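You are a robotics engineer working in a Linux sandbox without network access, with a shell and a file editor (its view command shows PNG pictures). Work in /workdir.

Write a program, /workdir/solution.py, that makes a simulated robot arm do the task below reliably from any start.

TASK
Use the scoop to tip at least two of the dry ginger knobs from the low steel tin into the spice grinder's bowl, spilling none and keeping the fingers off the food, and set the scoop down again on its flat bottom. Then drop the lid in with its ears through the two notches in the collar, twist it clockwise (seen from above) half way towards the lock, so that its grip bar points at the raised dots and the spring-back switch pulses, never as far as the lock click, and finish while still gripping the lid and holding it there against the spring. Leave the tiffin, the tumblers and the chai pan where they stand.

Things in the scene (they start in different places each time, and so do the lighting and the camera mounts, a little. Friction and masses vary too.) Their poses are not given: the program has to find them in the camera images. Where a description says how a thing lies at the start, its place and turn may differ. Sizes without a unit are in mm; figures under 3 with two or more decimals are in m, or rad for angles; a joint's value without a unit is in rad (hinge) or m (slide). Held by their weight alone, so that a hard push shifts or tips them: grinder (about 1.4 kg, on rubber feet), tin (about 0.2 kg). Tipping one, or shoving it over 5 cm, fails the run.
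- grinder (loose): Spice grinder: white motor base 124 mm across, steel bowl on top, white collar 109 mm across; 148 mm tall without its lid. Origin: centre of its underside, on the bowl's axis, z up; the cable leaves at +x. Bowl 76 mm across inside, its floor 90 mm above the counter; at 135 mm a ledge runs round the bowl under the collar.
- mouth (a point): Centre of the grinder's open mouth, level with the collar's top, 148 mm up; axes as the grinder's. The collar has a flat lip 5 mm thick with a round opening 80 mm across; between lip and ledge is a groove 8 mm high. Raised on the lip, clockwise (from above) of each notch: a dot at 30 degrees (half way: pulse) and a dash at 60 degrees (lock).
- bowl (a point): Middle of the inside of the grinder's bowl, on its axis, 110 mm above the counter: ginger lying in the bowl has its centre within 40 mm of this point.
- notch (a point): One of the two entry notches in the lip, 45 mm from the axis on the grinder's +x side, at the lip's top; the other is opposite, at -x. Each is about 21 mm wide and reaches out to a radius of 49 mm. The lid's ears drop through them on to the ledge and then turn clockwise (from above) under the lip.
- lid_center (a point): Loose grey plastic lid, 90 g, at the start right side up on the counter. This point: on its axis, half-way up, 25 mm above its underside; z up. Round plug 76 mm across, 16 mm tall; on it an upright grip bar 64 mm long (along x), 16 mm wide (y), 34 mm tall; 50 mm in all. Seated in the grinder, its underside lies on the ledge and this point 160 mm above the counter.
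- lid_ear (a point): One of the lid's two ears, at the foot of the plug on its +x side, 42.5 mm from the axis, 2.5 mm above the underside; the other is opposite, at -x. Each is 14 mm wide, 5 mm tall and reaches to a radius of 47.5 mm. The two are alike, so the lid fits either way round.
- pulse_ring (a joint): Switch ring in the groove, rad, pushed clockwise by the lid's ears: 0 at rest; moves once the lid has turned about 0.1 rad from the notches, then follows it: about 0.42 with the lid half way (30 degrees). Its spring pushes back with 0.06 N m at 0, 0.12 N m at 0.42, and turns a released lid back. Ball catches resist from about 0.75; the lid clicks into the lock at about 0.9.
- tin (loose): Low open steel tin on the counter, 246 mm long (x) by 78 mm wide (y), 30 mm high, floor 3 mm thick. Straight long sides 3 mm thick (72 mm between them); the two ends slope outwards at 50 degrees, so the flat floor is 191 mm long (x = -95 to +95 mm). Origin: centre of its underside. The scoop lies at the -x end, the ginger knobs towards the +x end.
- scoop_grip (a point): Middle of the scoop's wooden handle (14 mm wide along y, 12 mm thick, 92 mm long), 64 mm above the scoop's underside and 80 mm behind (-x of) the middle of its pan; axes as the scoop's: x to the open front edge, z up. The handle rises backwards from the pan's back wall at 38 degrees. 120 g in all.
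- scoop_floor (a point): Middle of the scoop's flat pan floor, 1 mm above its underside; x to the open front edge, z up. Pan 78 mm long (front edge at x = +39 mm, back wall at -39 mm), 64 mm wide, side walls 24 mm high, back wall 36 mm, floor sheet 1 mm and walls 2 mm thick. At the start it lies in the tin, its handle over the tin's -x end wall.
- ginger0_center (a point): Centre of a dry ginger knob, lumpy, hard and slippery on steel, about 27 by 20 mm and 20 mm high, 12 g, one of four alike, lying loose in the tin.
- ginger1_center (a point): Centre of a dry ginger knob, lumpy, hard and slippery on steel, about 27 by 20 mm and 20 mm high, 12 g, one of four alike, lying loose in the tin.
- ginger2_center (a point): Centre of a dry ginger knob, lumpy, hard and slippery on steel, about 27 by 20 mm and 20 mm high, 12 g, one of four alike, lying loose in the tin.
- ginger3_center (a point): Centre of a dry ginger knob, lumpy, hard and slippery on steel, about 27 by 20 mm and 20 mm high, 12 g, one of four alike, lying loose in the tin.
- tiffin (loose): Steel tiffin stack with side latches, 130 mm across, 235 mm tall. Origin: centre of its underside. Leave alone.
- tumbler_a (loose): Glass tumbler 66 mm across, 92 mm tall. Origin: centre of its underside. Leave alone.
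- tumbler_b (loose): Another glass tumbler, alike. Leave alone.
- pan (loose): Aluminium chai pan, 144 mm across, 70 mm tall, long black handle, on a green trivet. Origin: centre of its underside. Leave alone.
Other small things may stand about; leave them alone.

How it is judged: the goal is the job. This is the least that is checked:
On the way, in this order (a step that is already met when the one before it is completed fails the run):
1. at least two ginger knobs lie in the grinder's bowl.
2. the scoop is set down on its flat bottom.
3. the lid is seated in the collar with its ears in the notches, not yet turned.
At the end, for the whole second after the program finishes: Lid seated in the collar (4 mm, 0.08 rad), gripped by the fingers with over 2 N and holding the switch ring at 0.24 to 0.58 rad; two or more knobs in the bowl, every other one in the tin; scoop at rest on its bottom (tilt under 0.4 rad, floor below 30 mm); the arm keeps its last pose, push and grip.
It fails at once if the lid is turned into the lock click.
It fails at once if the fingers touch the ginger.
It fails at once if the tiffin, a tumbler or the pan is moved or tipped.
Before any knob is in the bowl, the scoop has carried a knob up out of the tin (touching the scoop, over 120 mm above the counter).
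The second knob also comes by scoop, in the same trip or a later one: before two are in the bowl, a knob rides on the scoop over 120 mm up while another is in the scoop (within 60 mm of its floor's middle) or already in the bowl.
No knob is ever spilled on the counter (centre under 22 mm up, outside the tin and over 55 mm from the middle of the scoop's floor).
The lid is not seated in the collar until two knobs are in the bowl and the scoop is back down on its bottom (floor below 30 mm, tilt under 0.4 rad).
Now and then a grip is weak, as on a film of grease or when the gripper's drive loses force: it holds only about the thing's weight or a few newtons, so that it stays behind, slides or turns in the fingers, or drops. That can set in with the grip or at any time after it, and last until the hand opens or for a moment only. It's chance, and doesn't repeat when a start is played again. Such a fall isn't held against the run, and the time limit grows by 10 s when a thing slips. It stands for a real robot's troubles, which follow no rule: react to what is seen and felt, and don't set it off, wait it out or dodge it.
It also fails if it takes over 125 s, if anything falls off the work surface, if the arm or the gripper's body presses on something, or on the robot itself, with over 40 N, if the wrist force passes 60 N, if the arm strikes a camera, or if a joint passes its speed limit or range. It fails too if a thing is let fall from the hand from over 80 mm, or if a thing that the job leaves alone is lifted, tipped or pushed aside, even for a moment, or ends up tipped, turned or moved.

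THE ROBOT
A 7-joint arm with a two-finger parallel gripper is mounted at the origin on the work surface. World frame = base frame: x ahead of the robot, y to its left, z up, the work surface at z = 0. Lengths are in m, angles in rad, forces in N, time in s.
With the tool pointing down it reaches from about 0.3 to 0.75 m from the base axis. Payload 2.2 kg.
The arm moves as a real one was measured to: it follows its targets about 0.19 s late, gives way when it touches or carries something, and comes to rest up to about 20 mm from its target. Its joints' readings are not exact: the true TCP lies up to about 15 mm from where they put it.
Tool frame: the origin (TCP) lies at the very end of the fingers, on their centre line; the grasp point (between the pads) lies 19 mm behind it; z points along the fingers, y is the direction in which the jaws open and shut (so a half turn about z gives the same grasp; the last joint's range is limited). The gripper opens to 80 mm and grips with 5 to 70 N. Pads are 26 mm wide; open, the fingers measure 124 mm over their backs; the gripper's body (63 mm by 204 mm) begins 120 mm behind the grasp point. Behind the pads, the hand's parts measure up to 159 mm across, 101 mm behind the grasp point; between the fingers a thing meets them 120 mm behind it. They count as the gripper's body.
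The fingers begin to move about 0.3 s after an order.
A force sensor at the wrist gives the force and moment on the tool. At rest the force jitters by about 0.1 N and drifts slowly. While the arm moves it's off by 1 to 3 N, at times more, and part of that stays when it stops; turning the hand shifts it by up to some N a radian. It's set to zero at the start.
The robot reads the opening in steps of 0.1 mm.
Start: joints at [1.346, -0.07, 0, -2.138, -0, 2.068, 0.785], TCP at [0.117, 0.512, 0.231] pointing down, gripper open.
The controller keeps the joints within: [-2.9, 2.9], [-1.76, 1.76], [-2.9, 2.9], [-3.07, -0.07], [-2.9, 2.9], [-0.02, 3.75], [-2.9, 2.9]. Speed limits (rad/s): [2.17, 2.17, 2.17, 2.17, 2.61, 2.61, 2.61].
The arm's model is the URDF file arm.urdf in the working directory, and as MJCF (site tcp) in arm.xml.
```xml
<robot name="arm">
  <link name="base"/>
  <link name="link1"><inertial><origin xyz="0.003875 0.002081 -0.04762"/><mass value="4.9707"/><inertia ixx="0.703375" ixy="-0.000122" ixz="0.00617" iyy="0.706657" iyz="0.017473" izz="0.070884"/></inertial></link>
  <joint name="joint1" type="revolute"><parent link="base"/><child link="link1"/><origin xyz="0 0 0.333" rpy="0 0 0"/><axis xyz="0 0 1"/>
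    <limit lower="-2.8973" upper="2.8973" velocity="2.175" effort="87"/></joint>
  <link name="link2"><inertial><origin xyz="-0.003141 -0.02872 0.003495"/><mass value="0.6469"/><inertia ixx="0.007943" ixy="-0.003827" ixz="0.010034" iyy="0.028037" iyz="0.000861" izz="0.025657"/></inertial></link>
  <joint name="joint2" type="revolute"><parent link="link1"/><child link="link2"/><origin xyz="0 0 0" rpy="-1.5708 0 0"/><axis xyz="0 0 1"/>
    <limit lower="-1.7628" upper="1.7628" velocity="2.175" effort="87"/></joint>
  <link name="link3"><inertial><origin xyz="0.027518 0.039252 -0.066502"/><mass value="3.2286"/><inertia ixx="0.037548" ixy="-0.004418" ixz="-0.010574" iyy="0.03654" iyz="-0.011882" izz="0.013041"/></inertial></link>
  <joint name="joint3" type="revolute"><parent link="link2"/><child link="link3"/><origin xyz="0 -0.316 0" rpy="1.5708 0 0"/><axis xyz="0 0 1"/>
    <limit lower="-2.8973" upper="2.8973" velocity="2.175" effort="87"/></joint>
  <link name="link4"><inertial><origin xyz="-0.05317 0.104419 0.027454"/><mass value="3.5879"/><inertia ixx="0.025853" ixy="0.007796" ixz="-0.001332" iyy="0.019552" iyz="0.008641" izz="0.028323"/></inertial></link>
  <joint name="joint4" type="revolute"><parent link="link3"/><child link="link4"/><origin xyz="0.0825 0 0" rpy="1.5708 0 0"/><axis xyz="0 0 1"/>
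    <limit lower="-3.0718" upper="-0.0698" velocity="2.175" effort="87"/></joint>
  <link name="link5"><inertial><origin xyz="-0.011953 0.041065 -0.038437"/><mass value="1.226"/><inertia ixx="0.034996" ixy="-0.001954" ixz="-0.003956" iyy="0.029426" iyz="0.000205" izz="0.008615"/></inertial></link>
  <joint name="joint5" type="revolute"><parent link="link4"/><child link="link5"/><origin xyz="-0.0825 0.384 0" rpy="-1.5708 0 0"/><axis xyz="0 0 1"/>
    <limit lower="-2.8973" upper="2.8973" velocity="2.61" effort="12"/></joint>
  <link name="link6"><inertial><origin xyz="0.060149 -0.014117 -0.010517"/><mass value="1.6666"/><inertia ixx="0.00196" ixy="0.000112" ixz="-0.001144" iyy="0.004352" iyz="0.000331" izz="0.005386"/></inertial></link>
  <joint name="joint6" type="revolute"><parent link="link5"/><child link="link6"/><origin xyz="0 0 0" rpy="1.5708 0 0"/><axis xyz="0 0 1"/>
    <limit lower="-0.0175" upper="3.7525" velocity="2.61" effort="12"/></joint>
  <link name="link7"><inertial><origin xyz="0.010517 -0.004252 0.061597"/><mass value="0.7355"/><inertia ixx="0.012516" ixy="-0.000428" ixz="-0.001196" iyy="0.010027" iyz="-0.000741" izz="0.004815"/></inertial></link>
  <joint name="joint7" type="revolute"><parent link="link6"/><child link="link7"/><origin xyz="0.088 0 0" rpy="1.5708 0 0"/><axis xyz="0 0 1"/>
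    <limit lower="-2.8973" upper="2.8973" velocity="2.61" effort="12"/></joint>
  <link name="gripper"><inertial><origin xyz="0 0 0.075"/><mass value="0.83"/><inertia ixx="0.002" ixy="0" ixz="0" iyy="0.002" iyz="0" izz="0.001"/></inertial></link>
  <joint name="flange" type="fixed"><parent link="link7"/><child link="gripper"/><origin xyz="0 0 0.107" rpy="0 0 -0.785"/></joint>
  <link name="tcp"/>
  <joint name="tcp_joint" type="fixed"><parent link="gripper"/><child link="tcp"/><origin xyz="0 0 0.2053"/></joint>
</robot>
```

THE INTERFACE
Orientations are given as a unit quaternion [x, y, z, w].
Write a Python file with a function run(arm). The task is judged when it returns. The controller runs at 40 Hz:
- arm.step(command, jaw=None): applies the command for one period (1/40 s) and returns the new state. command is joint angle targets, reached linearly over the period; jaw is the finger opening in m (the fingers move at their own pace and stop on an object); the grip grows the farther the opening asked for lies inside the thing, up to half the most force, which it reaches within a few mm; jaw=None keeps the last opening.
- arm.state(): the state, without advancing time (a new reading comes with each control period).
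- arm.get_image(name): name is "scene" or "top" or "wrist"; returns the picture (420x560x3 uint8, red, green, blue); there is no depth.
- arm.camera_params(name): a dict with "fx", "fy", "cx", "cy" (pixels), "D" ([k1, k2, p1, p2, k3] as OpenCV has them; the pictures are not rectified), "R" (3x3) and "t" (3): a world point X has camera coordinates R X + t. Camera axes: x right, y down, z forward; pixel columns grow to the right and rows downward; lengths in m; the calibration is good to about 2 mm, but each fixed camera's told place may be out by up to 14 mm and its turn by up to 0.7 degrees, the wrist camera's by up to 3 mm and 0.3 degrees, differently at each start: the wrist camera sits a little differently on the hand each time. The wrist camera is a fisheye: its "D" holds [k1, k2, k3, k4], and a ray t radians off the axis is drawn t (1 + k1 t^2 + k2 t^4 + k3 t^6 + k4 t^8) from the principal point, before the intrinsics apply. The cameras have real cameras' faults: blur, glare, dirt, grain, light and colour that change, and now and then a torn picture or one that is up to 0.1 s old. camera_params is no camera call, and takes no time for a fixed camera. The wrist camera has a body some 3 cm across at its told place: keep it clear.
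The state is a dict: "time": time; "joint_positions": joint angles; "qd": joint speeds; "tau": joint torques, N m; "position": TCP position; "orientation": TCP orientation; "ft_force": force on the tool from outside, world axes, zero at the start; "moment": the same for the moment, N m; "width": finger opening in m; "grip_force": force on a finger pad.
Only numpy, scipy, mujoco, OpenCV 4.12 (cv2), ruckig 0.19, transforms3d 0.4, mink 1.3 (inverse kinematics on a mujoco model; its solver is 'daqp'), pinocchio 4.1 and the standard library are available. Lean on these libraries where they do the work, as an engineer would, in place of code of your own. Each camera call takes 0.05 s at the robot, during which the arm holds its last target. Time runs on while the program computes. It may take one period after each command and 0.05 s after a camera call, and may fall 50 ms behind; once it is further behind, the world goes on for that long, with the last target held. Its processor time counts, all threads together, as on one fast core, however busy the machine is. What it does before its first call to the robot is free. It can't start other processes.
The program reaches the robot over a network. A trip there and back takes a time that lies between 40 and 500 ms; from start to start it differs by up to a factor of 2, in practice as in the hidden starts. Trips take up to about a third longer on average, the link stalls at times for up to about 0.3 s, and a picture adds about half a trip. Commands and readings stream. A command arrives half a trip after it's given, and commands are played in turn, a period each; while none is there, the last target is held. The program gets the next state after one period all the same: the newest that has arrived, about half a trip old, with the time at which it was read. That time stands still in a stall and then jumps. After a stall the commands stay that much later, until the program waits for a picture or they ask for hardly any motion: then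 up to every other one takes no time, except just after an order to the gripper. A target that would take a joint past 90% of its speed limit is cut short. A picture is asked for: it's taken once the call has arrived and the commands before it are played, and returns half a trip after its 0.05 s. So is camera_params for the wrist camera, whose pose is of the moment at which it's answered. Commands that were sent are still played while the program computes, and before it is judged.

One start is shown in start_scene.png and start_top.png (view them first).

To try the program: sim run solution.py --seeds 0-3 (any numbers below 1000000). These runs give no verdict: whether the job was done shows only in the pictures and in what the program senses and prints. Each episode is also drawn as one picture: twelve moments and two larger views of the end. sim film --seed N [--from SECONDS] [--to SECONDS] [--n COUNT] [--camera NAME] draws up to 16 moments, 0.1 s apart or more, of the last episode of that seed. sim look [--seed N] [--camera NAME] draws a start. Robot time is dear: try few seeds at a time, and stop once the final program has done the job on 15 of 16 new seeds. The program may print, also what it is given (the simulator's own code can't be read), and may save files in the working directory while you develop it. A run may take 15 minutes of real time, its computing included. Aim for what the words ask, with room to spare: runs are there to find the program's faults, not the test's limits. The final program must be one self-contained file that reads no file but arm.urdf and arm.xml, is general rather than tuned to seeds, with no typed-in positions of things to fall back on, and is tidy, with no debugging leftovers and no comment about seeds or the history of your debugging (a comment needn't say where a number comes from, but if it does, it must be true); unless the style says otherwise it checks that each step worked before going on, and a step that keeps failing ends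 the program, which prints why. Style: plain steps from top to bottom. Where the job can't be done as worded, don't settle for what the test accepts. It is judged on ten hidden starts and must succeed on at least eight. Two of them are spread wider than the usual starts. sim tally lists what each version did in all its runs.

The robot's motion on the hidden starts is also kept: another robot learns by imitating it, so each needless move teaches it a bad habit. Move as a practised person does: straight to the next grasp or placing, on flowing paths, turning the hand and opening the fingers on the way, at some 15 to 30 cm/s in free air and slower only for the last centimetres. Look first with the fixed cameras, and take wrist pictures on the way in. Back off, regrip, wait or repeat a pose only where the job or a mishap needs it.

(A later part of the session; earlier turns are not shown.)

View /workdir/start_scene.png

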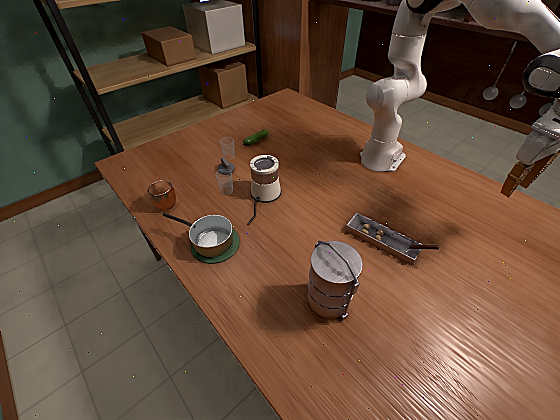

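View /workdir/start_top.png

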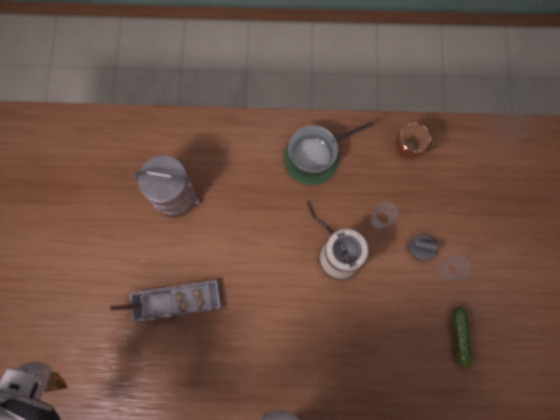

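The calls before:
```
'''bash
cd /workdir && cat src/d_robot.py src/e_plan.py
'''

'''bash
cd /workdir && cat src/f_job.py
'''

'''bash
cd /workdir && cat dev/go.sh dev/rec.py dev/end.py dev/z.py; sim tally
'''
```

```text
# ---------------------------------------------------------------- the arm

PERIOD = 1 / 40
FREE, CARRY, NEAR, TOUCH = 0.30, 0.20, 0.10, 0.05  # tool speeds, m/s
JOINT_SPEED = 1.4
FIRM_GRIP = 20.0  # N; a sound grip reads 35

# The arm's springs and dampers, as measured on it.
JOINT_STIFFNESS, TOOL_STIFFNESS = np.array([40, 30, 50, 25, 35, 25, 10.0]), np.repeat([400, 15.0], 3)
JOINT_DAMPING, TOOL_DAMPING = np.array([4, 6, 5, 5, 3, 2, 1.0]), np.repeat([37, 2.0], 3)


def twist(T):
    """The last joint's angle for a downward tool pose if the elbow stays up."""
    return 1.2 + wrap(np.pi / 4 + bearing(T) - heading(T) - 1.2)


def between(A, B, shares):
    """Tool poses on the straight way from A to B, turning the way round that the last joint can."""
    start, end = Rotation.from_matrix([(T @ DOWN)[:3, :3] for T in (A, B)]).as_euler("ZYX")
    end[0] = start[0] + wrap(bearing(B) - bearing(A)) - twist(B) + twist(A)
    return [pose(A[:3, 3] + u * (B[:3, 3] - A[:3, 3]), *(start + u * (end - start))) @ DOWN for u in shares]


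class Drag:
    """The joint torques that the arm's own controller leaves to its springs: a bias and dry
    friction in each joint, and weight it doesn't know of. A Kalman filter learns them."""

    def __init__(self):
        self.values = np.r_[np.zeros(7), 0.9, 0.85, 0.85, 0.9, 0.8, 0.68, 0.53, 2.0, 0.01]
        self.covariance = np.diag(np.r_[np.full(7, 0.2), np.full(7, 0.15), 1.0, 0.01] ** 2)

    @staticmethod
    def terms(sense, lever, gravity):
        return np.c_[np.eye(7), np.diag(sense * (1 + 0.01 * abs(gravity))), lever, gravity]

    def torque(self, sense, lever, gravity):
        return self.terms(sense, lever, gravity) @ self.values

    def learn(self, torque, noise, speed, lever, gravity):
        moving = abs(speed) > 0.02
        self.covariance[:7, :7] += np.diag(moving * 0.01 ** 2)
        H = self.terms(np.sign(speed), lever, gravity)[moving]
        gain = self.covariance @ H.T @ inv(H @ self.covariance @ H.T + np.diag(noise[moving] ** 2))
        self.values += gain @ np.clip(torque[moving] - H @ self.values, -0.6, 0.6)
        self.covariance -= gain @ H @ self.covariance


class Robot:
    """Flowing tool paths on a soft arm with sticky joints."""

    def __init__(self, arm):
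        self.model = mujoco.MjModel.from_xml_path("arm.xml")
        self.data = mujoco.MjData(self.model)
        self.drag = Drag()

        self.arm, self.state = arm, arm.state()
        self.q = np.array(self.state["joint_positions"])
        self.sense = np.zeros(7)  # which way each joint last moved
        self.payload = 0.0  # N
        self.history = deque([self.state], maxlen=5)
        self.free_steps = 0
        self.alarmed_at = self.tool
        self.lens = arm.camera_params("wrist")
        self.mount = inv(self.tool) @ camera_pose(self.lens)

    @property
    def tool(self):
        """The tool's pose by the joints' readings."""
        T = np.eye(4)
        T[:3, :3] = Rotation.from_quat(self.state["orientation"]).as_matrix()
        T[:3, 3] = self.state["position"]
        return T

    @property
    def target(self):
        return self.forward(self.q)

    @property
    def empty(self):
        return self.state["width"] < 0.006

    @property
    def firm(self):
        return not self.empty and self.state["grip_force"] > FIRM_GRIP

    def forward(self, q):
        self.data.qpos[:] = q
        mujoco.mj_kinematics(self.model, self.data)
        T = np.eye(4)
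        T[:3, :3], T[:3, 3] = self.data.site_xmat[0].reshape(3, 3), self.data.site_xpos[0]
        return T

    def pose_errors(self, joints, poses):
        """How far the tool is from each pose, and the Jacobians; a radian counts as 0.2 m."""
        reached, jacobians = np.empty_like(poses), np.zeros((len(poses), 6, 7))
        for q, T, jacobian in zip(joints, reached, jacobians):
            T[:] = self.forward(q)
            mujoco.mj_comPos(self.model, self.data)
            mujoco.mj_jacSite(self.model, self.data, jacobian[:3], jacobian[3:], 0)
        turn = Rotation.from_matrix(poses[:, :3, :3] @ reached[:, :3, :3].transpose(0, 2, 1)).as_rotvec()
        jacobians[:, 3:] *= 0.2
        return np.c_[poses[:, :3, 3] - reached[:, :3, 3], 0.2 * turn], jacobians

    def joints_along(self, poses, gaps, swing=0.0, last_joint_range=2.75):
        """Joints for a row of tool poses that lie the gaps apart, and the worst miss.

        Solved all together, so that the elbow swings out early and smoothly where the last
        joint would run out of range, and comes back up when it can. swing: a first guess at that."""
        start, count = self.target, len(poses)
        low, high = (self.model.jnt_range + [0.15, -0.15]).T
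        high[6] = last_joint_range
        joints = self.q + np.outer(np.cumsum(gaps) / gaps.sum(), [swing, 0, -swing, 0, 0, 0, 0])
        joints[:, 0] += [wrap(bearing(T) - bearing(start)) for T in poses]
        joints[:, 6] += [twist(T) - twist(start) for T in poses]
        joints = np.clip(joints, low, high + 0.001)
        smooth = np.r_[1 / gaps, 0][:, None]
        elbow_up = gaps[:, None] * np.array([0, 0, 60, 0, 0, 0, 0])
        rounds = np.r_[np.geomspace(3e2, 1e7, 14), np.full(8, 1e7)]
        for exact, damping in zip(rounds, np.geomspace(1, 1000, len(rounds))):
            errors, jacobians = self.pose_errors(joints, poses)
            beyond = joints - np.clip(joints, low, high)
            fence = (beyond != 0) * 5e3
            change = np.diff(np.vstack([self.q, joints, joints[-1]]), axis=0) * smooth
            pull = (exact * np.einsum("nij,ni->nj", jacobians, errors) + np.diff(change, axis=0)
                    - elbow_up * joints - fence * beyond)
            blocks = exact * jacobians.transpose(0, 2, 1) @ jacobians
            bands = np.zeros((8, count, 7))
            for k in range(7):
                bands[k, :, :7 - k] = np.diagonal(blocks, -k, 1, 2)
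            bands[0] += smooth[:-1] + smooth[1:] + elbow_up + fence + damping
            bands[7] = -smooth[1:]
            step = solveh_banded(bands.reshape(8, -1), pull.ravel(), lower=True).reshape(count, 7)
            joints += step / max(1, abs(step).max() / 0.4)
            if exact == 1e7 and abs(step).max() < 0.002:
                break
        joints = np.clip(joints, low - 0.08, high + 0.08)
        return joints, norm(self.pose_errors(joints, poses)[0], axis=1).max()

    def strain(self, poses):
        """How far a row of poses asks the last joint and the elbow beyond their comfort."""
        joints, miss = self.joints_along(np.array(poses), np.full(len(poses), 5.0), last_joint_range=np.inf)
        swing_needed = np.maximum(joints[:, 6] - 2.6, 0) / (0.5 + abs(joints[:, 1]))
        return swing_needed.max() + 0.7 * max(joints[:, 3].max() + 1.1, 0) + 100 * miss

    def path(self, stops, blend):
        """Joint samples, a period apart, along straight lines with rounded corners."""
        poses, gaps, speeds = [], [], []
        start = self.target
        for goal, speed in stops:
            turn = Rotation.from_matrix((inv(start) @ goal)[:3, :3]).magnitude()
            length = max(norm(goal[:3, 3] - start[:3, 3]), 0.12 * turn, 0.001)
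            count = 1 + int(length / 0.02)
            poses += between(start, goal, np.arange(1, count + 1) / count)
            gaps += [length / count] * count
            speeds += [speed] * count
            start = goal
        samples, miss = None, np.inf
        for swing in (0, 1, -1):
            if miss > 0.002:
                samples, miss = min((samples, miss), self.joints_along(np.array(poses), np.array(gaps), swing),
                                    key=lambda found: found[1])
        if miss > 0.02:
            raise Failure(f"the arm can't make its way to {start[:3, 3].round(3)}")
        samples = np.vstack([self.q, samples])
        turning = abs(np.diff(samples, axis=0)).max(1) / JOINT_SPEED
        times = np.r_[0, np.cumsum(np.maximum(np.divide(gaps, speeds), turning))]
        clock = np.arange(-blend / 2, times[-1] + blend / 2 + PERIOD, PERIOD)
        joints = np.column_stack([np.interp(clock, times, joint) for joint in samples.T])
        window = np.hanning(round(blend / PERIOD) + 1)
        return convolve1d(joints, window / window.sum(), axis=0, mode="nearest")

    def dynamics(self, q, speed, acceleration):
        """Joint torques from gravity, from the motion, and per newton hanging from the tool."""
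        model, data = self.model, self.data
        data.qpos[:], data.qvel[:], data.qacc[:] = q, 0, 0
        mujoco.mj_inverse(model, data)
        gravity = data.qfrc_inverse.copy()
        data.qvel[:], data.qacc[:] = speed, acceleration
        mujoco.mj_inverse(model, data)
        tip = np.zeros((3, 7))
        mujoco.mj_jacSite(model, data, tip, None, 0)
        return gravity, data.qfrc_inverse - gravity, tip[2]

    def learn_drag(self):
        before, now, after = self.history[0], self.history[len(self.history) // 2], self.history[-1]
        if before["time"] < now["time"] < after["time"] < before["time"] + 0.2:
            acceleration = (after["qd"] - before["qd"]) / (after["time"] - before["time"])
            gravity, inertia, lever = self.dynamics(now["joint_positions"], now["qd"], acceleration)
            self.drag.learn(now["tau"] - gravity - inertia - self.payload * lever,
                            0.15 + 0.3 * abs(inertia) + 0.5 * abs(now["qd"]), now["qd"], lever, gravity)

    def step(self, q, speed=np.zeros(7), acceleration=np.zeros(7), jaw=None, free=False):
        """One period towards q: the target leads q by as much as the arm's springs must stretch."""
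        gravity, inertia, lever = self.dynamics(q, speed, acceleration)
        flange = np.zeros((6, 7))
        mujoco.mj_jacBody(self.model, self.data, flange[:3], flange[3:], self.model.nbody - 1)
        stiffness = np.diag(JOINT_STIFFNESS) + flange.T * TOOL_STIFFNESS @ flange
        damping = np.diag(JOINT_DAMPING) + flange.T * TOOL_DAMPING @ flange
        self.sense = np.clip(self.sense + np.clip((q - self.q) / 0.0004, -0.4, 0.4), -1, 1)
        torque = inertia + damping @ speed + self.payload * lever + self.drag.torque(self.sense, lever, gravity)
        target = np.clip(q + np.linalg.solve(stiffness, torque), *(self.model.jnt_range + [0.02, -0.02]).T)
        self.q, self.state = q, self.arm.step(target, jaw)
        self.history.append(self.state)
        self.free_steps = self.free_steps + 1 if free else 0
        if self.free_steps > 16:
            self.learn_drag()

    def move(self, *stops, jaw=None, blend=0.5, contact=False, alarm=None):
        """Through the stops, each a tool pose and the speed on the way to it.

        contact: the move is meant to touch something. It brakes and raises a Mishap
        if alarm() gives a reason, or if the hand runs into something hard."""
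        joints = self.path(stops, blend)
        speeds = np.gradient(joints, PERIOD, axis=0)
        accelerations = np.gradient(speeds, PERIOD, axis=0)
        self.free_steps = 0
        force = self.state["ft_force"]
        for k in range(len(joints)):
            self.step(joints[k], speeds[k], accelerations[k], jaw, not contact)
            pushed = norm(self.state["ft_force"]) > max(norm(force) + 5, 20)
            reason = "the hand ran into something" if pushed else alarm and alarm()
            if reason:
                self.alarmed_at = self.tool
                for share in np.linspace(0.9, 0, 3 if pushed else 10):
                    self.step(self.q + share * speeds[k] * PERIOD, share * speeds[k])
                raise Mishap(reason)

    def wait(self, seconds, jaw=None):
        for _ in range(round(seconds / PERIOD)):
            self.step(self.q, jaw=jaw)

    def wait_until_still(self):
        """Until the readings, which come late, show that the last move has ended."""
        self.wait(0.25)
        for _ in range(40):
            self.step(self.q)
            if self.history[-1]["time"] > self.history[0]["time"] and abs(self.state["qd"]).max() < 0.01:
                return

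    def look(self, after=0.1, jaw=None):
        """A wrist picture, taken at rest; with jaw, once the fingers have got there."""
        self.wait(after, jaw)
        image = self.arm.get_image("wrist")
        self.state = self.arm.state()
        return View(image, self.lens, self.tool @ self.mount, finger_solids(self.tool, self.state["width"]))

    def look_from_top(self):
        params = self.arm.camera_params("top")
        return View(self.arm.get_image("top"), params, camera_pose(params))


# ---------------------------------------------------------------- choosing how to hold the scoop

# Points on the hand's outside, in the tool frame: fingers, their holders, body, camera, wrist.
HAND = np.array([point for xs, ys, zs in [
    ((-0.013, 0.013), (-0.045, 0.045), (-0.065,)),
    ((-0.02, 0.02), (-0.062, 0.062), (-0.12,)),
    ((-0.032, 0, 0.032), np.linspace(-0.102, 0.102, 7), (-0.139, -0.16, -0.18, -0.205)),
    ((0.063, 0.095), (-0.021, 0.011), (-0.169, -0.201)),
    ((-0.05, 0.05), (-0.05, 0.05), (-0.25, -0.31)),
] for point in itertools.product(xs, ys, zs)])
ROOM = 0.012  # wanted between the hand and the tiffin or the grinder
SCOOP_START = -0.052  # along the tin, with its back at the foot of the -x end wall

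# along: the fingers' place on the handle, from its middle towards the pan; lean: of the hand over
# the pan. The rest keep the hand off a tiffin that crowds the tin. roll: of the hand as it takes hold;
# dip and sway: the scoop's extra pitch and its roll early in the stroke; late_sway: its roll at the end.
Hold = namedtuple("Hold", "along lean roll dip sway late_sway", defaults=(0, 0, 0, 0))


def clearance(tools, tiffin, grinder, any_way_round=False):
    """The least distance of the hand, at any of the poses, from the tiffin and the grinder."""
    points = np.einsum("nij,pj->npi", np.asarray(tools)[:, :3, :3], HAND) + np.asarray(tools)[:, None, :3, 3]
    x, y, z = apply(inv(tiffin), points.reshape(-1, 3)).T
    r = np.hypot(x, y)
    stack = np.maximum(r - 0.065, z - TIFFIN_LID - 0.003)
    handle = np.maximum.reduce([r - 0.078, z - 0.235, 0.6 * (r - 0.032) + 0.8 * (z - 0.235),
                                np.where(any_way_round, -1, abs(y) - 0.012 - 0.15 * r)])
    x, y, z = apply(inv(grinder), points.reshape(-1, 3)).T
    return min(stack.min(), handle.min(), np.maximum(np.hypot(x, y) - 0.062, z - 0.15).min())


def handle_grip(hold, roll=0.0):
    """The tool's pose in the scoop's frame."""
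    return (pose(apply(HANDLE, (hold.along, 0, 0)), roll=roll) @ pose(pitch=hold.lean)
            @ DOWN @ pose((0, 0, 0.015)))


def backed_off(tool, distance):
    return tool @ pose((0, 0, -distance))


def lip_at(frame, x, z, pitch, roll=0.0):
    """The scoop's pose with its front edge at (x, 0, z) in a frame; if rolled, with its lower corner at z."""
    return frame @ pose((x, 0, z + 0.032 * abs(roll)), pitch=pitch, roll=roll) @ pose((-SCOOP_LIP, 0, 0))


def stroke(tin, start, hold):
    """Scoop poses and speeds: pressed along the floor from start until the end wall has pushed the knobs
    on; nose up at the wall's foot and back over the tin, so that each knob either slides to the back
    of the pan or drops into the tin; then up above the grinder's height."""
    end, floor, late = TIN_FLOOR_END, TIN_FLOOR - 0.005, hold.late_sway
    keys = [(x, floor, 3 * DEG + hold.dip, hold.sway, NEAR)
            for x in (start + 0.010, 0.022, 0.045) if start + 0.010 <= x < end - 0.025]
    keys += [(max(end - 0.017, start), floor, 3 * DEG + hold.dip / 2, late, NEAR),
             (end + 0.005, floor, 3 * DEG, late, 0.07),
             (end + 0.012, 0.011, -7 * DEG, late, TOUCH),
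             (end + 0.003, 0.036, -21 * DEG, late, NEAR),
             (end - 0.010, 0.075, -26 * DEG, late, 0.15)]
    above = tin @ pose((end - 0.015, 0, 0))
    unwind = np.clip(twist(tin) - 2.5, 0, 30 * DEG)
    return [*((lip_at(tin, *key[:4]), key[4]) for key in keys),
            (lip_at(above @ pose(yaw=unwind / 2), 0, 0.14, -24 * DEG, late), CARRY),
            (lip_at(above @ pose(yaw=unwind), 0, 0.20, -20 * DEG), CARRY)]


def choose_hold(robot, scoop, tin, tiffin, grinder):
    """The hold that is steadiest (near the pan) and easiest for the arm, of those that keep
    the hand clear of the tiffin and the grinder."""
    def crowding(tools):
        return (500 * max(ROOM - clearance(tools, tiffin, grinder), 0)
                + 25 * max(ROOM - clearance(tools, tiffin, grinder, any_way_round=True), 0))

    def cheapest(options):
        """The option, given as (own cost, choice, tool poses) by rising cost, that costs least with its crowding."""
        found = (np.inf, None)
        for cost, choice, tools in options:
            if cost < found[0]:
                found = min(found, (cost + crowding(tools), choice))
        return found

    away = np.sign(apply(inv(tin), tiffin[:3, 3])[1]) * DEG
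    strokes = sorted(
        ((0.04 * dip + 0.08 * sway + 0.4 * late, (dip * DEG, sway * away, late * away))
         for dip, sway, late in itertools.product((0, 6, 12), (0, 5, 10), (0, 4, 8)) if late <= sway))
    strokes = [(cost, style, np.array([T for T, _ in stroke(tin, SCOOP_START + SCOOP_LIP, Hold(0, 0, 0, *style))]))
               for cost, style in strokes]
    found = (np.inf, None)
    for lean in np.array([24, 12, 0, 34, 44]) * DEG:
        grip = handle_grip(Hold(0, lean))
        strain = robot.strain([backed_off(scoop @ grip, 0.1), strokes[0][2][-3] @ grip])
        for along in (0.02, 0, -0.024):
            cost = 4 * strain + 20 * max(strain - 0.45, 0) + (lean / (30 * DEG)) ** 3 + 20 * (0.02 - along)
            if cost >= found[0]:
                break
            hold = Hold(along, lean)
            taking = {roll: scoop @ handle_grip(hold, roll * away) for roll in (0, 4, 8, 12)}
            roll_cost, roll = cheapest((0.15 * roll, roll * away, [T, backed_off(T, 0.04)]) for roll, T in taking.items())
            stroke_cost, style = cheapest((cost, style, poses @ handle_grip(hold)) for cost, style, poses in strokes)
            found = min(found, (cost + roll_cost + stroke_cost, Hold(along, lean, roll, *style)))
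    return found[1]


def pouring_heading(robot, grinder, scoop, grip):
    """The scoop's heading at the mouth: near the present one, and easy for the arm."""
    def cost(yaw):
        mouth = pose(grinder[:3, 3] + (0, 0, COLLAR_TOP), yaw)
        strain = robot.strain([lip_at(mouth, 0, 0.02, pitch) @ grip for pitch in (-15 * DEG, 40 * DEG)])
        return 3 * strain + 0.5 * abs(wrap(yaw - heading(scoop)))
    return min(bearing(grinder) - np.array([55, 70, 85]) * DEG, key=cost)


def resting_place(room, scoop, grip, tiffin, grinder):
    """The nearest bare patch of counter, within easy reach, to lay the scoop on."""
    x, y, free = room[::3, ::3].reshape(-1, 3).T
    cell = room[1, 0, 0] - room[0, 0, 0]
    for k in np.argsort(np.hypot(x - scoop[0, 3], y - scoop[1, 3])):
        if free[k] > 0.075 and 0.30 < np.hypot(x[k], y[k]) < 0.65:
            place = pose((x[k], y[k], grinder[2, 3]), np.arctan2(y[k], x[k]) - 70 * DEG)
            i, j = np.round((apply(place, (-0.085, 0, 0))[:2] - room[0, 0, :2]) / cell).astype(int)
            if (room[i, j, 2] > 0.05 and apart(place, grinder) > 0.14
                    and clearance([place @ grip], tiffin, grinder, any_way_round=True) > 0.03):
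                return place
    raise Failure("there is no room on the counter to lay the scoop down")
```

```text
# ---------------------------------------------------------------- the job

OPEN = 0.040
JAW_TIME = 0.7  # from the order until the fingers have opened or shut
SCOOP_WEIGHT, LID_WEIGHT = 1.4, 0.9
POUR_LIP = -0.016  # the scoop's front edge, from the middle of the mouth
LID_GRIP = pose((0, 0, 0.025)) @ DOWN
PULSE = 30 * DEG
SEEN, WELL_SEEN = 0.42, 0.55  # the support from which a fit counts, and needs no second opinion


def attempt(what, step, mend=None, tries=4):
    """Do a step, mending things and starting it again after a mishap."""
    for number in range(1, tries + 1):
        try:
            if number > 1 and mend:
                mend()
            return step()
        except Mishap as mishap:
            print(f"{what}, try {number}: {mishap}")
    raise Failure(f"{what} went wrong {tries} times")


class Job:
    """What is known of the scene, in the frame of the arm's own readings, and the steps."""

    def __init__(self, robot):
        self.robot = robot
        self.tin = self.scoop = self.grinder = self.lid = self.tiffin = self.room = None
        self.view = None  # the last wrist picture
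        self.hold = None  # how the scoop is to be held
        self.grip = None  # the tool's pose in the frame of what it holds
        self.in_bowl = 0  # None from tipping until they are counted

    # ---- moving, gripping and looking

    @property
    def held(self):
        return self.robot.tool @ inv(self.grip)

    @property
    def counter(self):
        return self.tin[2, 3]

    def dropped(self):
        return self.robot.empty and "it slipped out of the fingers"

    def slackened(self):
        return not self.robot.firm and "the grip went weak"

    def carry(self, *stops, **options):
        """Move what is held through the stops."""
        self.robot.move(*((T @ self.grip, speed) for T, speed in stops), **{"alarm": self.dropped, **options})

    def over_grinder(self, start, goal, radius, point=(0, 0, 0)):
        """Tool stops between two poses that lift a point of the tool's frame over the
        grinder wherever it would pass within the radius of its axis."""
        top = self.grinder[2, 3] + COLLAR_TOP + 0.028
        way = between(start, goal, np.linspace(0, 1, 21))
        near = [T for T in way if norm(apply(T, point)[:2] - self.grinder[:2, 3]) < radius]
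        return [(raised(T, top - apply(T, point)[2]), FREE) for T in near[:1] + near[1:][-1:]
                if apply(T, point)[2] < top]

    def travel(self, goal):
        """With an open hand, up off whatever it let go of and on to a pose."""
        here, stops = self.robot.target, []
        if apart(here, goal) > 0.08:
            up = backed_off(here, 0.085)
            stops = [(up, FREE), *self.over_grinder(up, goal, 0.12)]
        self.robot.move(*stops, (goal, FREE), jaw=OPEN, blend=0.6)

    def see(self, what, find, **options):
        """The pose that find() makes out in a wrist picture; a poor picture is taken again."""
        for _ in range(3):
            self.view = self.robot.look(**options)
            found = find(self.view)
            if found.support > SEEN:
                return found.pose
            options = {}
        raise Mishap(f"{what} can't be made out")

    def grasp(self, model, thing, weight):
        """Shut the fingers on a thing, anew if the grip is weak, and see how it sits in them."""
        robot = self.robot
        for _ in range(3):
            view = robot.look(JAW_TIME, jaw=0.0)
            if robot.firm:
                break
            missed = robot.empty
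            self.release()
            if missed:
                raise Mishap("the fingers closed on nothing")
        else:
            raise Mishap("the fingers get no firm hold")
        taken = inv(thing) @ robot.tool
        self.grip = pose((taken[0, 3], 0, taken[2, 3]), pitch=pitch_of(taken)) @ DOWN
        robot.payload = weight
        found = fit(view, model, [self.held], [0.0015, 0.002, 0.001, 0, 0, 0.5 * DEG])
        if found.support > SEEN:
            self.grip = inv(found.pose) @ robot.tool

    def release(self):
        self.robot.payload, self.grip = 0.0, None
        self.robot.wait(JAW_TIME - 0.15, OPEN)

    # ---- finding things in wrist pictures

    def find_tin(self, view):
        """The tin, up to a few centimetres from where it is thought to be."""
        plan = Plan(view, self.tin[:3, 3], 0.2, 0.003, self.counter)
        yaws = heading(self.tin) + np.array([-4, -2, 0, 2, 4]) * DEG
        rough = find_tin(plan, yaws, plan.distance(self.tin[:3, 3]) < 0.065).pose
        guesses = [rough @ pose((x, 0, z)) for x in np.arange(-0.024, 0.025, 0.008) for z in (-0.008, 0.008)]
        return fit(view, TIN, guesses, spread(0.004, 0.007, DEG, 0.3 * DEG))

    def find_collar(self, view, blockers=(), error=0.0):
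        offsets = np.arange(-error, error + 1e-6, 0.008)
        guesses = [pose((x, y, 0)) @ self.grinder for x in offsets for y in offsets]
        return fit(view, COLLAR, guesses, spread(0.004, 0.005, 2 * DEG, 0.2 * DEG), blockers)

    def in_tin(self, T):
        return np.all(abs(apply(inv(self.tin), T[:3, 3])[:2]) < (0.11, 0.03))

    def bare_counter(self, plan):
        """The places in a plan that the tin and the grinder leave free."""
        x, y, _ = apply(inv(self.tin), np.dstack([plan.x, plan.y, 0 * plan.x])).transpose(2, 0, 1)
        return ((abs(x) > 0.15) | (abs(y) > 0.065)) & (plan.distance(self.grinder[:3, 3]) > 0.09)

    def find_lying_scoop(self, view):
        """Flat where it was left, else anywhere along the tin, else on the counter near by."""
        found = fit(view, SCOOP, [self.scoop], [0.004, 0.002, 0.0015, 0, 0, DEG])
        if found.support > WELL_SEEN:
            return found
        along_tin = [self.tin @ pose((x, 0, TIN_FLOOR)) for x in np.arange(-0.055, 0.06, 0.008)]
        plan = Plan(view, self.scoop[:3, 3], 0.24, 0.004, self.counter)
        pan = find_scoop_pan(plan, self.bare_counter(plan)).pose
        on_counter = [pan @ pose(yaw=yaw) for yaw in np.arange(0, 360, 8) * DEG]
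        elsewhere = best(fit(view, SCOOP, along_tin, [0.004, 0.002, 0.002, 0, 2 * DEG, DEG]),
                         fit(view, SCOOP, on_counter, spread(0.005, 0.003, 3 * DEG)))
        return elsewhere if elsewhere.support > max(found.support + 0.05, 0.5) else found

    def find_held(self, view, model, pitches, slides):
        """Where it was gripped, else turned about the fingertips or slid along them."""
        found = fit(view, model, [self.held], [0.0015, 0.001, 0.0015, 0, 0.7 * DEG, 0.5 * DEG])
        if found.support > WELL_SEEN + 0.1:
            return found
        pivot = self.robot.tool @ pose((0, 0, -0.01))
        guesses = [pivot @ pose(slide, pitch=-pitch * DEG) @ inv(pivot) @ self.held
                   for pitch in pitches for slide in slides]
        slipped = fit(view, model, guesses, [0.003, 0.001, 0.004, 0, 2.5 * DEG, 0.5 * DEG])
        return slipped if slipped.support > found.support + 0.12 else found

    def find_held_scoop(self, view):
        return self.find_held(view, SCOOP, range(-15, 80, 5), [(0, 0, 0), (0.010, 0, 0.008)])

    def find_held_lid(self, view):
        return self.find_held(view, LID, range(-24, 25, 8), [(0, 0, z) for z in (-0.007, 0, 0.007, 0.014)])

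    def find_lying_lid(self, view, reach=0.07):
        """Right side up within reach of where it is thought to be: on the counter or in the collar."""
        plan = Plan(view, self.lid[:3, 3], reach + 0.07, 0.003 + reach / 200, self.counter)
        allowed = self.bare_counter(plan) & (plan.distance(self.lid[:3, 3]) < reach)
        found = Fit(self.lid, 0.0)
        if apart(self.lid, self.grinder) < reach:
            guesses = [T for z in (LEDGE, COLLAR_TOP) for T in every_turn(raised(self.grinder, z))]
            found = fit(view, LID, guesses, spread(0.004, 0.003, 3 * DEG, 3 * DEG))
        for _ in range(3):
            if found.support > WELL_SEEN or not allowed.any():
                break
            rough = find_lid(plan, allowed).pose
            allowed &= plan.distance(rough[:3, 3]) > 0.05
            found = best(found, fit(view, LID_ON_WOOD, every_turn(rough), spread(0.003, 0.005, 3 * DEG)))
        return Fit(facing_out(found.pose), found.support)

    # ---- getting to the scoop

    def look_round(self):
        layout = survey(self.robot.look_from_top())
        if layout is None:
            raise Mishap("the tin, the grinder and the lid can't all be made out")
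        self.tin, self.grinder, self.lid, self.tiffin, self.room = layout
        self.scoop = self.tin @ pose((SCOOP_START, 0, TIN_FLOOR))

    def above_handle(self):
        self.hold = choose_hold(self.robot, self.scoop, self.tin, self.tiffin, self.grinder)
        return backed_off(self.scoop @ handle_grip(self.hold), 0.11)

    def go_to_scoop(self):
        """Over the handle, where the wrist camera tells how far off the top camera was."""
        self.robot.move((self.above_handle(), FREE), jaw=OPEN, blend=0.7)
        tin = self.see("the tin", self.find_tin)
        error = upright(tin) @ inv(self.tin)
        self.grinder, self.lid, self.tiffin, self.scoop = (
            error @ T for T in (self.grinder, self.lid, self.tiffin, self.scoop))
        self.room[..., :2] = self.room[..., :2] @ error[:2, :2].T + error[:2, 3]
        self.tin = tin
        found = self.find_lying_scoop(self.view)
        self.scoop = found.pose if found.support > SEEN else self.see("the scoop", self.find_lying_scoop)

    # ---- filling the bowl

    def fill_bowl(self):
        for _ in range(4):
            if self.in_bowl >= 2:
                return
            if self.grip is None:
                self.take_scoop()
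            if self.load_scoop():
                self.pour()
        if self.in_bowl < 2:
            raise Failure("the scoop doesn't bring two knobs into the bowl")

    def take_scoop(self):
        tool = self.scoop @ handle_grip(self.hold, self.hold.roll)
        self.robot.move((backed_off(tool, 0.03), CARRY), (tool, NEAR))
        self.grasp(SCOOP, self.scoop, SCOOP_WEIGHT)

    def see_held_scoop(self):
        """Updates the scoop's pose in the fingers; returns how far it has turned there."""
        scoop = self.see("the scoop in the fingers", self.find_held_scoop)
        self.grip = inv(scoop) @ self.robot.tool
        return abs(pitch_of(self.grip) - self.hold.lean)

    def check_scoop(self):
        if self.see_held_scoop() > 15 * DEG:
            raise Mishap("the scoop turned in the fingers")

    def load_scoop(self):
        """Push the scoop under the knobs and lift it out. Returns how many are on it."""
        start, _, height = apply(inv(self.tin) @ self.held, (SCOOP_LIP, 0, 0))
        if height > 0.015 or not self.in_tin(self.held):
            start = self.enter_tin()
        self.carry(*stroke(self.tin, start, self.hold), blend=0.4, contact=True, alarm=self.slackened)
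        self.check_scoop()
        if self.slackened():
            raise Mishap(self.slackened())
        return knobs_on_scoop(self.view, self.held)

    def enter_tin(self):
        """Bring the scoop down into the tin's near end, nose first. Returns where its lip is."""
        self.fly_scoop(lip_at(self.tin, -0.02, 0.06, 5 * DEG, self.hold.sway))
        self.check_scoop()
        found = fit(self.view, TIN, [self.tin], spread(0.005, 0.002, 2 * DEG), placed(self.held, SCOOP_COVER))
        if found.support > SEEN:
            self.tin = found.pose
        self.carry(*((lip_at(self.tin, -0.03, z, 17 * DEG, self.hold.sway / 2), NEAR) for z in (0.035, TIN_FLOOR)),
                   contact=True)
        return -0.02

    def fly_scoop(self, goal, *last_stops):
        """Carry the scoop to a pose, clear of the tin's rim and the grinder, and on through more stops."""
        here, tool = self.robot.target, goal @ self.grip
        up = raised(here, max(self.counter + 0.075 - self.held[2, 3], 0))
        above = raised(tool, max(self.counter + 0.075 - goal[2, 3], 0))
        stops = [(up, CARRY), *self.over_grinder(up, above, 0.125, inv(self.grip)[:3, 3]), (above, FREE)]
        self.robot.move(*stops * bool(apart(here, tool) > 0.02), (tool, CARRY),
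                        *((T @ self.grip, speed) for T, speed in last_stops),
                        blend=0.6, contact=bool(last_stops), alarm=self.dropped)

    def aim_at_mouth(self, error):
        found = self.find_collar(self.view, placed(self.held, SCOOP_COVER), error)
        if found.support > WELL_SEEN:
            self.grinder = found.pose
        return found.support > WELL_SEEN

    def pour(self):
        """Carry the scoop, nose up, to the mouth, tip it over its lip and count what went in."""
        def lip(x, z, pitch):
            return lip_at(pose(apply(self.grinder, (0, 0, COLLAR_TOP)), yaw), x, z, pitch)

        self.aim_at_mouth(0.008)
        yaw = pouring_heading(self.robot, self.grinder, self.held, self.grip)
        self.carry((lip(POUR_LIP, 0.044, -20 * DEG), CARRY), blend=0.7)
        for _ in range(3):
            self.check_scoop()
            if self.aim_at_mouth(0.016):
                break
        else:
            raise Mishap("the grinder's mouth can't be made out")
        self.in_bowl = None
        for steepness in (38 * DEG, 52 * DEG):
            self.carry((lip(POUR_LIP, 0.02, -6 * DEG), NEAR), (lip(POUR_LIP, 0.012, 8 * DEG), NEAR),
                       (lip(POUR_LIP, 0.009, steepness), 0.06), (lip(POUR_LIP, 0.014, steepness), 0.015),
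                       (lip(POUR_LIP - 0.01, 0.028, steepness - 8 * DEG), CARRY),
                       (lip(-0.062, 0.038, 32 * DEG - self.hold.lean), CARRY))
            if self.see_held_scoop() > 15 * DEG or not knobs_on_scoop(self.view, self.held):
                break
        self.aim_at_mouth(0.0)
        self.in_bowl = knobs_in_bowl(self.view, self.grinder)
        print(f"{self.in_bowl} knobs in the bowl")

    def lay_scoop(self, place=None):
        """Put the scoop down, by default on the nearest bare counter, and let go. One that hangs nose
        down in the fingers is stood on its lip, as flat as the hand allows, and settles as they open."""
        if place is None:
            place = at_height(resting_place(self.room, self.held, self.grip, self.tiffin, self.grinder), self.counter)
        landing = lip_at(place, SCOOP_LIP, 0, max(self.hold.lean - pitch_of(self.grip) - 20 * DEG, 0))
        self.fly_scoop(raised(landing, 0.018), (raised(landing, -0.004), TOUCH))
        self.scoop = place
        self.release()

    def let_go_of_scoop(self):
        """After a mishap: lay the scoop down if it is in the air, and note where to look for it."""
        robot = self.robot
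        if self.grip is None:
            return
        view = robot.look()
        if robot.empty:
            self.scoop = at_height(upright(robot.alarmed_at @ inv(self.grip)), self.counter)
            return self.release()
        found = self.find_held_scoop(view)
        if found.support > SEEN:
            self.grip = inv(found.pose) @ robot.tool
        if apply(self.held, (SCOOP_LIP, 0, 0))[2] < self.counter + 0.012:
            self.scoop = at_height(upright(self.held), self.counter + TIN_FLOOR * self.in_tin(self.held))
            self.release()
        elif apart(self.held, self.tin) < 0.11:
            self.lay_scoop(self.tin @ pose((SCOOP_START + 0.008, 0, TIN_FLOOR)))
        else:
            self.lay_scoop()

    def recover_scoop(self):
        """Let go of the scoop, count the bowl if that is still due, and get over the handle again."""
        self.let_go_of_scoop()
        if self.in_bowl is None:
            self.travel(pose(self.grinder[:3, 3], heading(self.robot.tool)) @ pose((-0.07, 0, 0.2)) @ DOWN)
            self.grinder = self.see("the bowl", lambda view: self.find_collar(view, error=0.016))
            self.in_bowl = knobs_in_bowl(self.view, self.grinder)
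        for _ in range(2):
            expected = self.scoop
            self.travel(self.above_handle())
            if self.in_tin(expected):
                self.tin = self.see("the tin", self.find_tin)
            self.scoop = self.see("the scoop", self.find_lying_scoop)
            if self.in_bowl >= 2 or apart(self.scoop, expected) < 0.03 and abs(heading(inv(expected) @ self.scoop)) < 0.3:
                return

    def put_scoop_away(self):
        if self.grip is not None:
            self.lay_scoop()
            self.scoop = self.see("the scoop, flat on the counter,", self.find_lying_scoop, after=0.0)

    # ---- the lid

    @property
    def seated(self):
        return apart(self.held, self.grinder) < 0.008 and self.held[2, 3] < self.grinder[2, 3] + LEDGE + 0.005

    def close_grinder(self):
        if self.grip is None:
            self.take_lid()
        if not self.seated:
            self.seat_lid()
        self.pulse()

    def take_lid(self):
        for _ in range(2):
            expected = facing_out(self.lid)
            self.travel(raised(expected, 0.075) @ LID_GRIP)
            self.lid = self.see("the lid", self.find_lying_lid)
            if apart(self.lid, expected) < 0.05:
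                break
        self.lid = turned_like(self.lid, expected)
        self.robot.move((raised(self.lid, 0.035) @ LID_GRIP, CARRY), (self.lid @ LID_GRIP, NEAR))
        self.grasp(LID_ON_WOOD if self.lid[2, 3] < self.counter + 0.1 else LID, self.lid, LID_WEIGHT)

    def see_lid_and_collar(self, error=0.0):
        """One picture of both, so that the camera's and the arm's errors cancel."""
        def find_both(view):
            lid = self.find_held_lid(view)
            if lid.support > SEEN:
                self.grip = inv(lid.pose) @ self.robot.tool
            collar = self.find_collar(view, placed(self.held, LID_COVER), error)
            return Fit(collar.pose, min(collar.support - 0.1, lid.support + 0.1))
        self.grinder = self.see("the lid or the collar", find_both)

    def seat_lid(self):
        """Carry the lid over the mouth and lower it through the notches on to the ledge."""
        self.grinder = facing_out(self.grinder, np.clip(np.pi / 4 - twist(self.held), -0.3, 1.0))
        here = self.robot.target
        up = raised(here, max(self.counter + 0.125 - self.held[2, 3], 0.01))
        above = raised(self.grinder, COLLAR_TOP + 0.024) @ self.grip
        self.robot.move((up, FREE), *self.over_grinder(up, above, 0.13, inv(self.grip)[:3, 3]), (above, FREE),
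                        blend=0.6, alarm=self.dropped)
        self.see_lid_and_collar(0.016)
        for nudge in (0, 0, 0.0015, -0.0015):
            aim = self.grinder @ pose((nudge, 0, 0))
            self.carry((raised(aim, COLLAR_TOP + 0.006), NEAR), (raised(aim, LEDGE - 0.004), 0.04), contact=True)
            self.robot.wait_until_still()
            if self.seated:
                return
            print("the lid came down on the lip")
            self.see_lid_and_collar()
        raise Mishap("the lid doesn't drop through the notches")

    def turn_lid(self, angle):
        """Turn the seated lid to an angle clockwise from the notches, pressing it lightly down."""
        grinder = turned_like(self.grinder, self.held @ pose(yaw=PULSE / 2))
        self.carry((pose((*self.held[:2, 3], grinder[2, 3] + LEDGE - 0.003), heading(grinder) - angle), 0.08),
                   contact=True)

    def pulse(self):
        """Twist the lid half way to the lock; the picture and the switch's spring must both confirm it."""
        robot = self.robot
        if self.slackened():
            raise Mishap(self.slackened())
        slack = robot.state["moment"][2]
        self.turn_lid(PULSE)
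        self.grinder = self.see("the collar", lambda view: self.find_collar(view, placed(self.held, LID_COVER)))
        turned, spring = -wrap(heading(self.held) - heading(self.grinder), np.pi), robot.state["moment"][2] - slack
        print(f"lid turned {turned / DEG:.0f} degrees against {spring:.2f} N m")
        if self.slackened():
            raise Mishap(self.slackened())
        if not self.seated or abs(turned - PULSE) > 6 * DEG or spring < 0.08:
            raise Mishap("the lid isn't holding the switch half way")

    def recover_lid(self):
        """After a mishap: take a fresh grip on a seated lid, or look for one that is lost."""
        robot = self.robot
        if self.grip is not None and not robot.empty:
            if self.seated:
                self.turn_lid(0.0)
                robot.wait_until_still()
                self.lid = self.held
                self.release()
            return
        if self.grip is not None:
            self.lid = at_height(upright(robot.alarmed_at @ inv(self.grip)), self.counter)
            self.release()
        here = robot.target
        if here[2, 3] < self.counter + 0.15 or apart(here, self.grinder) < 0.08:
            robot.move((raised(here, 0.07), CARRY), jaw=OPEN)
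        self.lid = self.see("the lid, right side up,", lambda view: self.find_lying_lid(view, 0.3))


def facing_out(T, turn=0.0):
    """Of the two ways round that are alike, the one nearer to a turn from straight away from the base."""
    return turned_like(T, pose(yaw=bearing(T) + turn))


def turned_like(T, other):
    """Of the two ways round that are alike, the one nearer to another pose's heading."""
    return T @ pose(yaw=np.pi * (abs(wrap(heading(T) - heading(other))) > np.pi / 2))


def run(arm):
    job = Job(Robot(arm))
    try:
        attempt("looking round", job.look_round)
        attempt("going to the scoop", job.go_to_scoop, tries=2)
        attempt("filling the bowl", job.fill_bowl, job.recover_scoop)
        attempt("laying the scoop down", job.put_scoop_away, job.recover_scoop)
        attempt("closing and pulsing", job.close_grinder, job.recover_lid, tries=5)
    except Failure as failure:
        print(f"stopped: {failure}")
```

```text
#!/bin/bash
# usage: go.sh seeds ; builds solution.py, runs it with the recorder, files the records by seed
cd /workdir; cat src/*.py > solution.py; cat solution.py ${2:-} dev/rec.py > dev/recorded.py
sim run dev/recorded.py --seeds $1 > data/last.txt 2>&1
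python - <<'P'
import re,os
s=None
for l in open('/workdir/data/last.txt'):
    m=re.match(r'seed (\d+)',l)
    if m: s=m.group(1)
    m=re.search(r'SAVED (\S+)',l)
    if m: os.replace(m.group(1),f'/workdir/data/s{s}.pkl')
    else: print(l,end='')
P

# ---- development recorder
import pickle as _pk, time as _tm, traceback as _tb
_run, _fit, _step = run, fit, Robot.step
_D = dict(log=[], pics=[], fits=[], out=[])
class _Arm:
    def __init__(s, a): s.a = a
    def state(s): return s.a.state()
    def camera_params(s, n):
        p = s.a.camera_params(n); _D[n] = p; return p
    def step(s, c, jaw=None):
        st = s.a.step(c, jaw); _D['log'].append(dict(st, cmd=np.array(c), jaw=jaw)); return st
    def get_image(s, n):
        im = s.a.get_image(n); _D['pics'].append(dict(cam=n, im=im, st=s.a.state(), k=len(_D['log']), where=[f.name for f in _tb.extract_stack()[-6:-1]], job={k: (v.copy() if hasattr(v,'copy') else tuple(v) if k=='hold' and v else v) for k, v in vars(_J[0]).items() if k in ('tin','scoop','grinder','lid','tiffin','grip','hold')})); return im
def fit(view, model, guesses, sp, blockers=(), **kw):
    r = _fit(view, model, guesses, sp, blockers, **kw)
    name = [k for k in ('TIN', 'TIFFIN', 'SCOOP', 'COLLAR', 'LID', 'LID_ON_WOOD') if globals()[k] is model]
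    _D['fits'].append(dict(pic=len(_D['pics']) - 1, model=name[0] if name else '?', pose=r.pose, support=r.support, guess=list(guesses), spread=np.array(sp), blockers=list(blockers), cam=inv(view.to_camera)))
    return r
def _st(self, q, *a, **k):
    _step(self, q, *a, **k); _D['mount'] = self.mount
    _D['log'][-1].update(ref=q.copy(), sense=self.sense.copy(), drag=self.drag.values.copy(), payload=self.payload)
Robot.step = _st
_J=[]; _ji=Job.__init__
def _init(self,r): _ji(self,r); _J.append(self)
Job.__init__=_init
def run(arm):
    try:
        _run(_Arm(arm)); _D['end']=[arm.get_image('top'),arm.get_image('scene'),arm.get_image('wrist')]; s=arm.state(); print('end grip %.0f mz %.2f'%(s['grip_force'],s['moment'][2]))
    except Exception: print(_tb.format_exc()[-700:])
    finally:
        print('hold', np.round(np.array(_J[0].hold or [0]*6)/[.001,DEG,DEG,DEG,DEG,DEG]).astype(int), 'weak', [round(l['time'],1) for a,l in zip(_D['log'],_D['log'][1:]) if l['width']<.02 and abs(l['width']-a['width'])<2e-4 and 0<l['grip_force']<20][::12])
        fn = '/workdir/data/r_%d.pkl' % (_tm.time_ns() // 1000); _pk.dump(_D, open(fn, 'wb')); print('SAVED', fn)
from pv import *
# before | after | wrist views of the pour and of the end
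rows=[]
for s in sys.argv[1:]:
    d=load(s)
    if 'end' not in d: print(s,'no end');continue
    a,b=d['pics'][0]['im'],d['end'][0];va=view_of(d,0);vb=View(b,d['top'],camera_pose(d['top']))
    F={f['model']:f['pose'] for f in d['fits'] if f['pic']==0};o=[]
    for n,m,sp in(('TIFFIN',TIFFIN,spread(.004,0,0)),('TIN',TIN,spread(.008,0,2*DEG))):
        A,B=fit(va,m,[F[n]],sp),fit(vb,m,[F[n]],sp);o.append('%s moved %.1f mm %.1f deg'%(n,apart(A.pose,B.pose)*1e3,(heading(B.pose)-heading(A.pose))/DEG))
    print(s,*o)
    P=[i for i,p in enumerate(d['pics']) if 'pour' in p['where']]
    def n(x): return np.clip(x[...,::-1]*(125/x.mean()),0,255).astype(np.uint8)
    r=[n(a[110:370,80:520]),n(b[110:370,80:520])]+[n(d['pics'][i]['im'][20:280,210:390]) for i in (P[0]-1,P[0],P[-1])] if P else []
    if not r: continue
    r.append(n(d['end'][2][60:320,190:400]));r=np.hstack(r);cv2.putText(r,s,(5,20),0,.7,(255,255,255),2);rows.append(r)
sheet(rows,1)
from pv import *
# z.py seed:pic[:size] ... zoom on the last fit of each picture
ims=[]
for a in sys.argv[1:]:
    s,i,*r=map(int,a.split(':'));d=load(s);v=view_of(d,i);F=[f for f in d['fits'] if f['pic']==i];n=r[0] if r else 120
    v.rgb=d['pics'][i]['im'].astype(np.float32)+4
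    c=F[0] if F else None
    ims.append(draw(v,[(globals()[f['model']],f['pose']) for f in F[-3:]],apply(c['pose'],(0,0,.01)) if c else apply(tool_of(d['pics'][i]['st']),(.02,0,0)),n,600//n,1))
sheet(ims,3)
version 1, dev/probe0.py: 4 runs, on seeds 0-3; peak wrist force 0 N, highest fall 0 mm, largest shift of a thing to be left alone 0 mm
version 2, dev/probe1.py: 2 runs, on seeds 1-2; peak wrist force 60 N, highest fall 0 mm, largest shift of a thing to be left alone 0 mm
version 3, dev/recorded.py: 1 runs, on seeds 1; peak wrist force 8 N, highest fall 34 mm, largest shift of a thing to be left alone 0 mm
version 4, dev/recorded.py: 3 runs, on seeds 0-2; peak wrist force 9 N, highest fall 77 mm, largest shift of a thing to be left alone 0 mm
version 5, dev/recorded.py: 2 runs, on seeds 12-13; peak wrist force 4 N, highest fall 68 mm, largest shift of a thing to be left alone 0 mm
version 6, dev/recorded.py: 4 runs, on seeds 9,31,33,37; peak wrist force 14 N, highest fall 63 mm, largest shift of a thing to be left alone 0 mm
version 7, dev/recorded.py: 12 runs, on seeds 3-5,7,9,11,25-26,31,33,39,41; peak wrist force 7 N, highest fall 70 mm, largest shift of a thing to be left alone 0 mm
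The program as it stands hasn't run.
```

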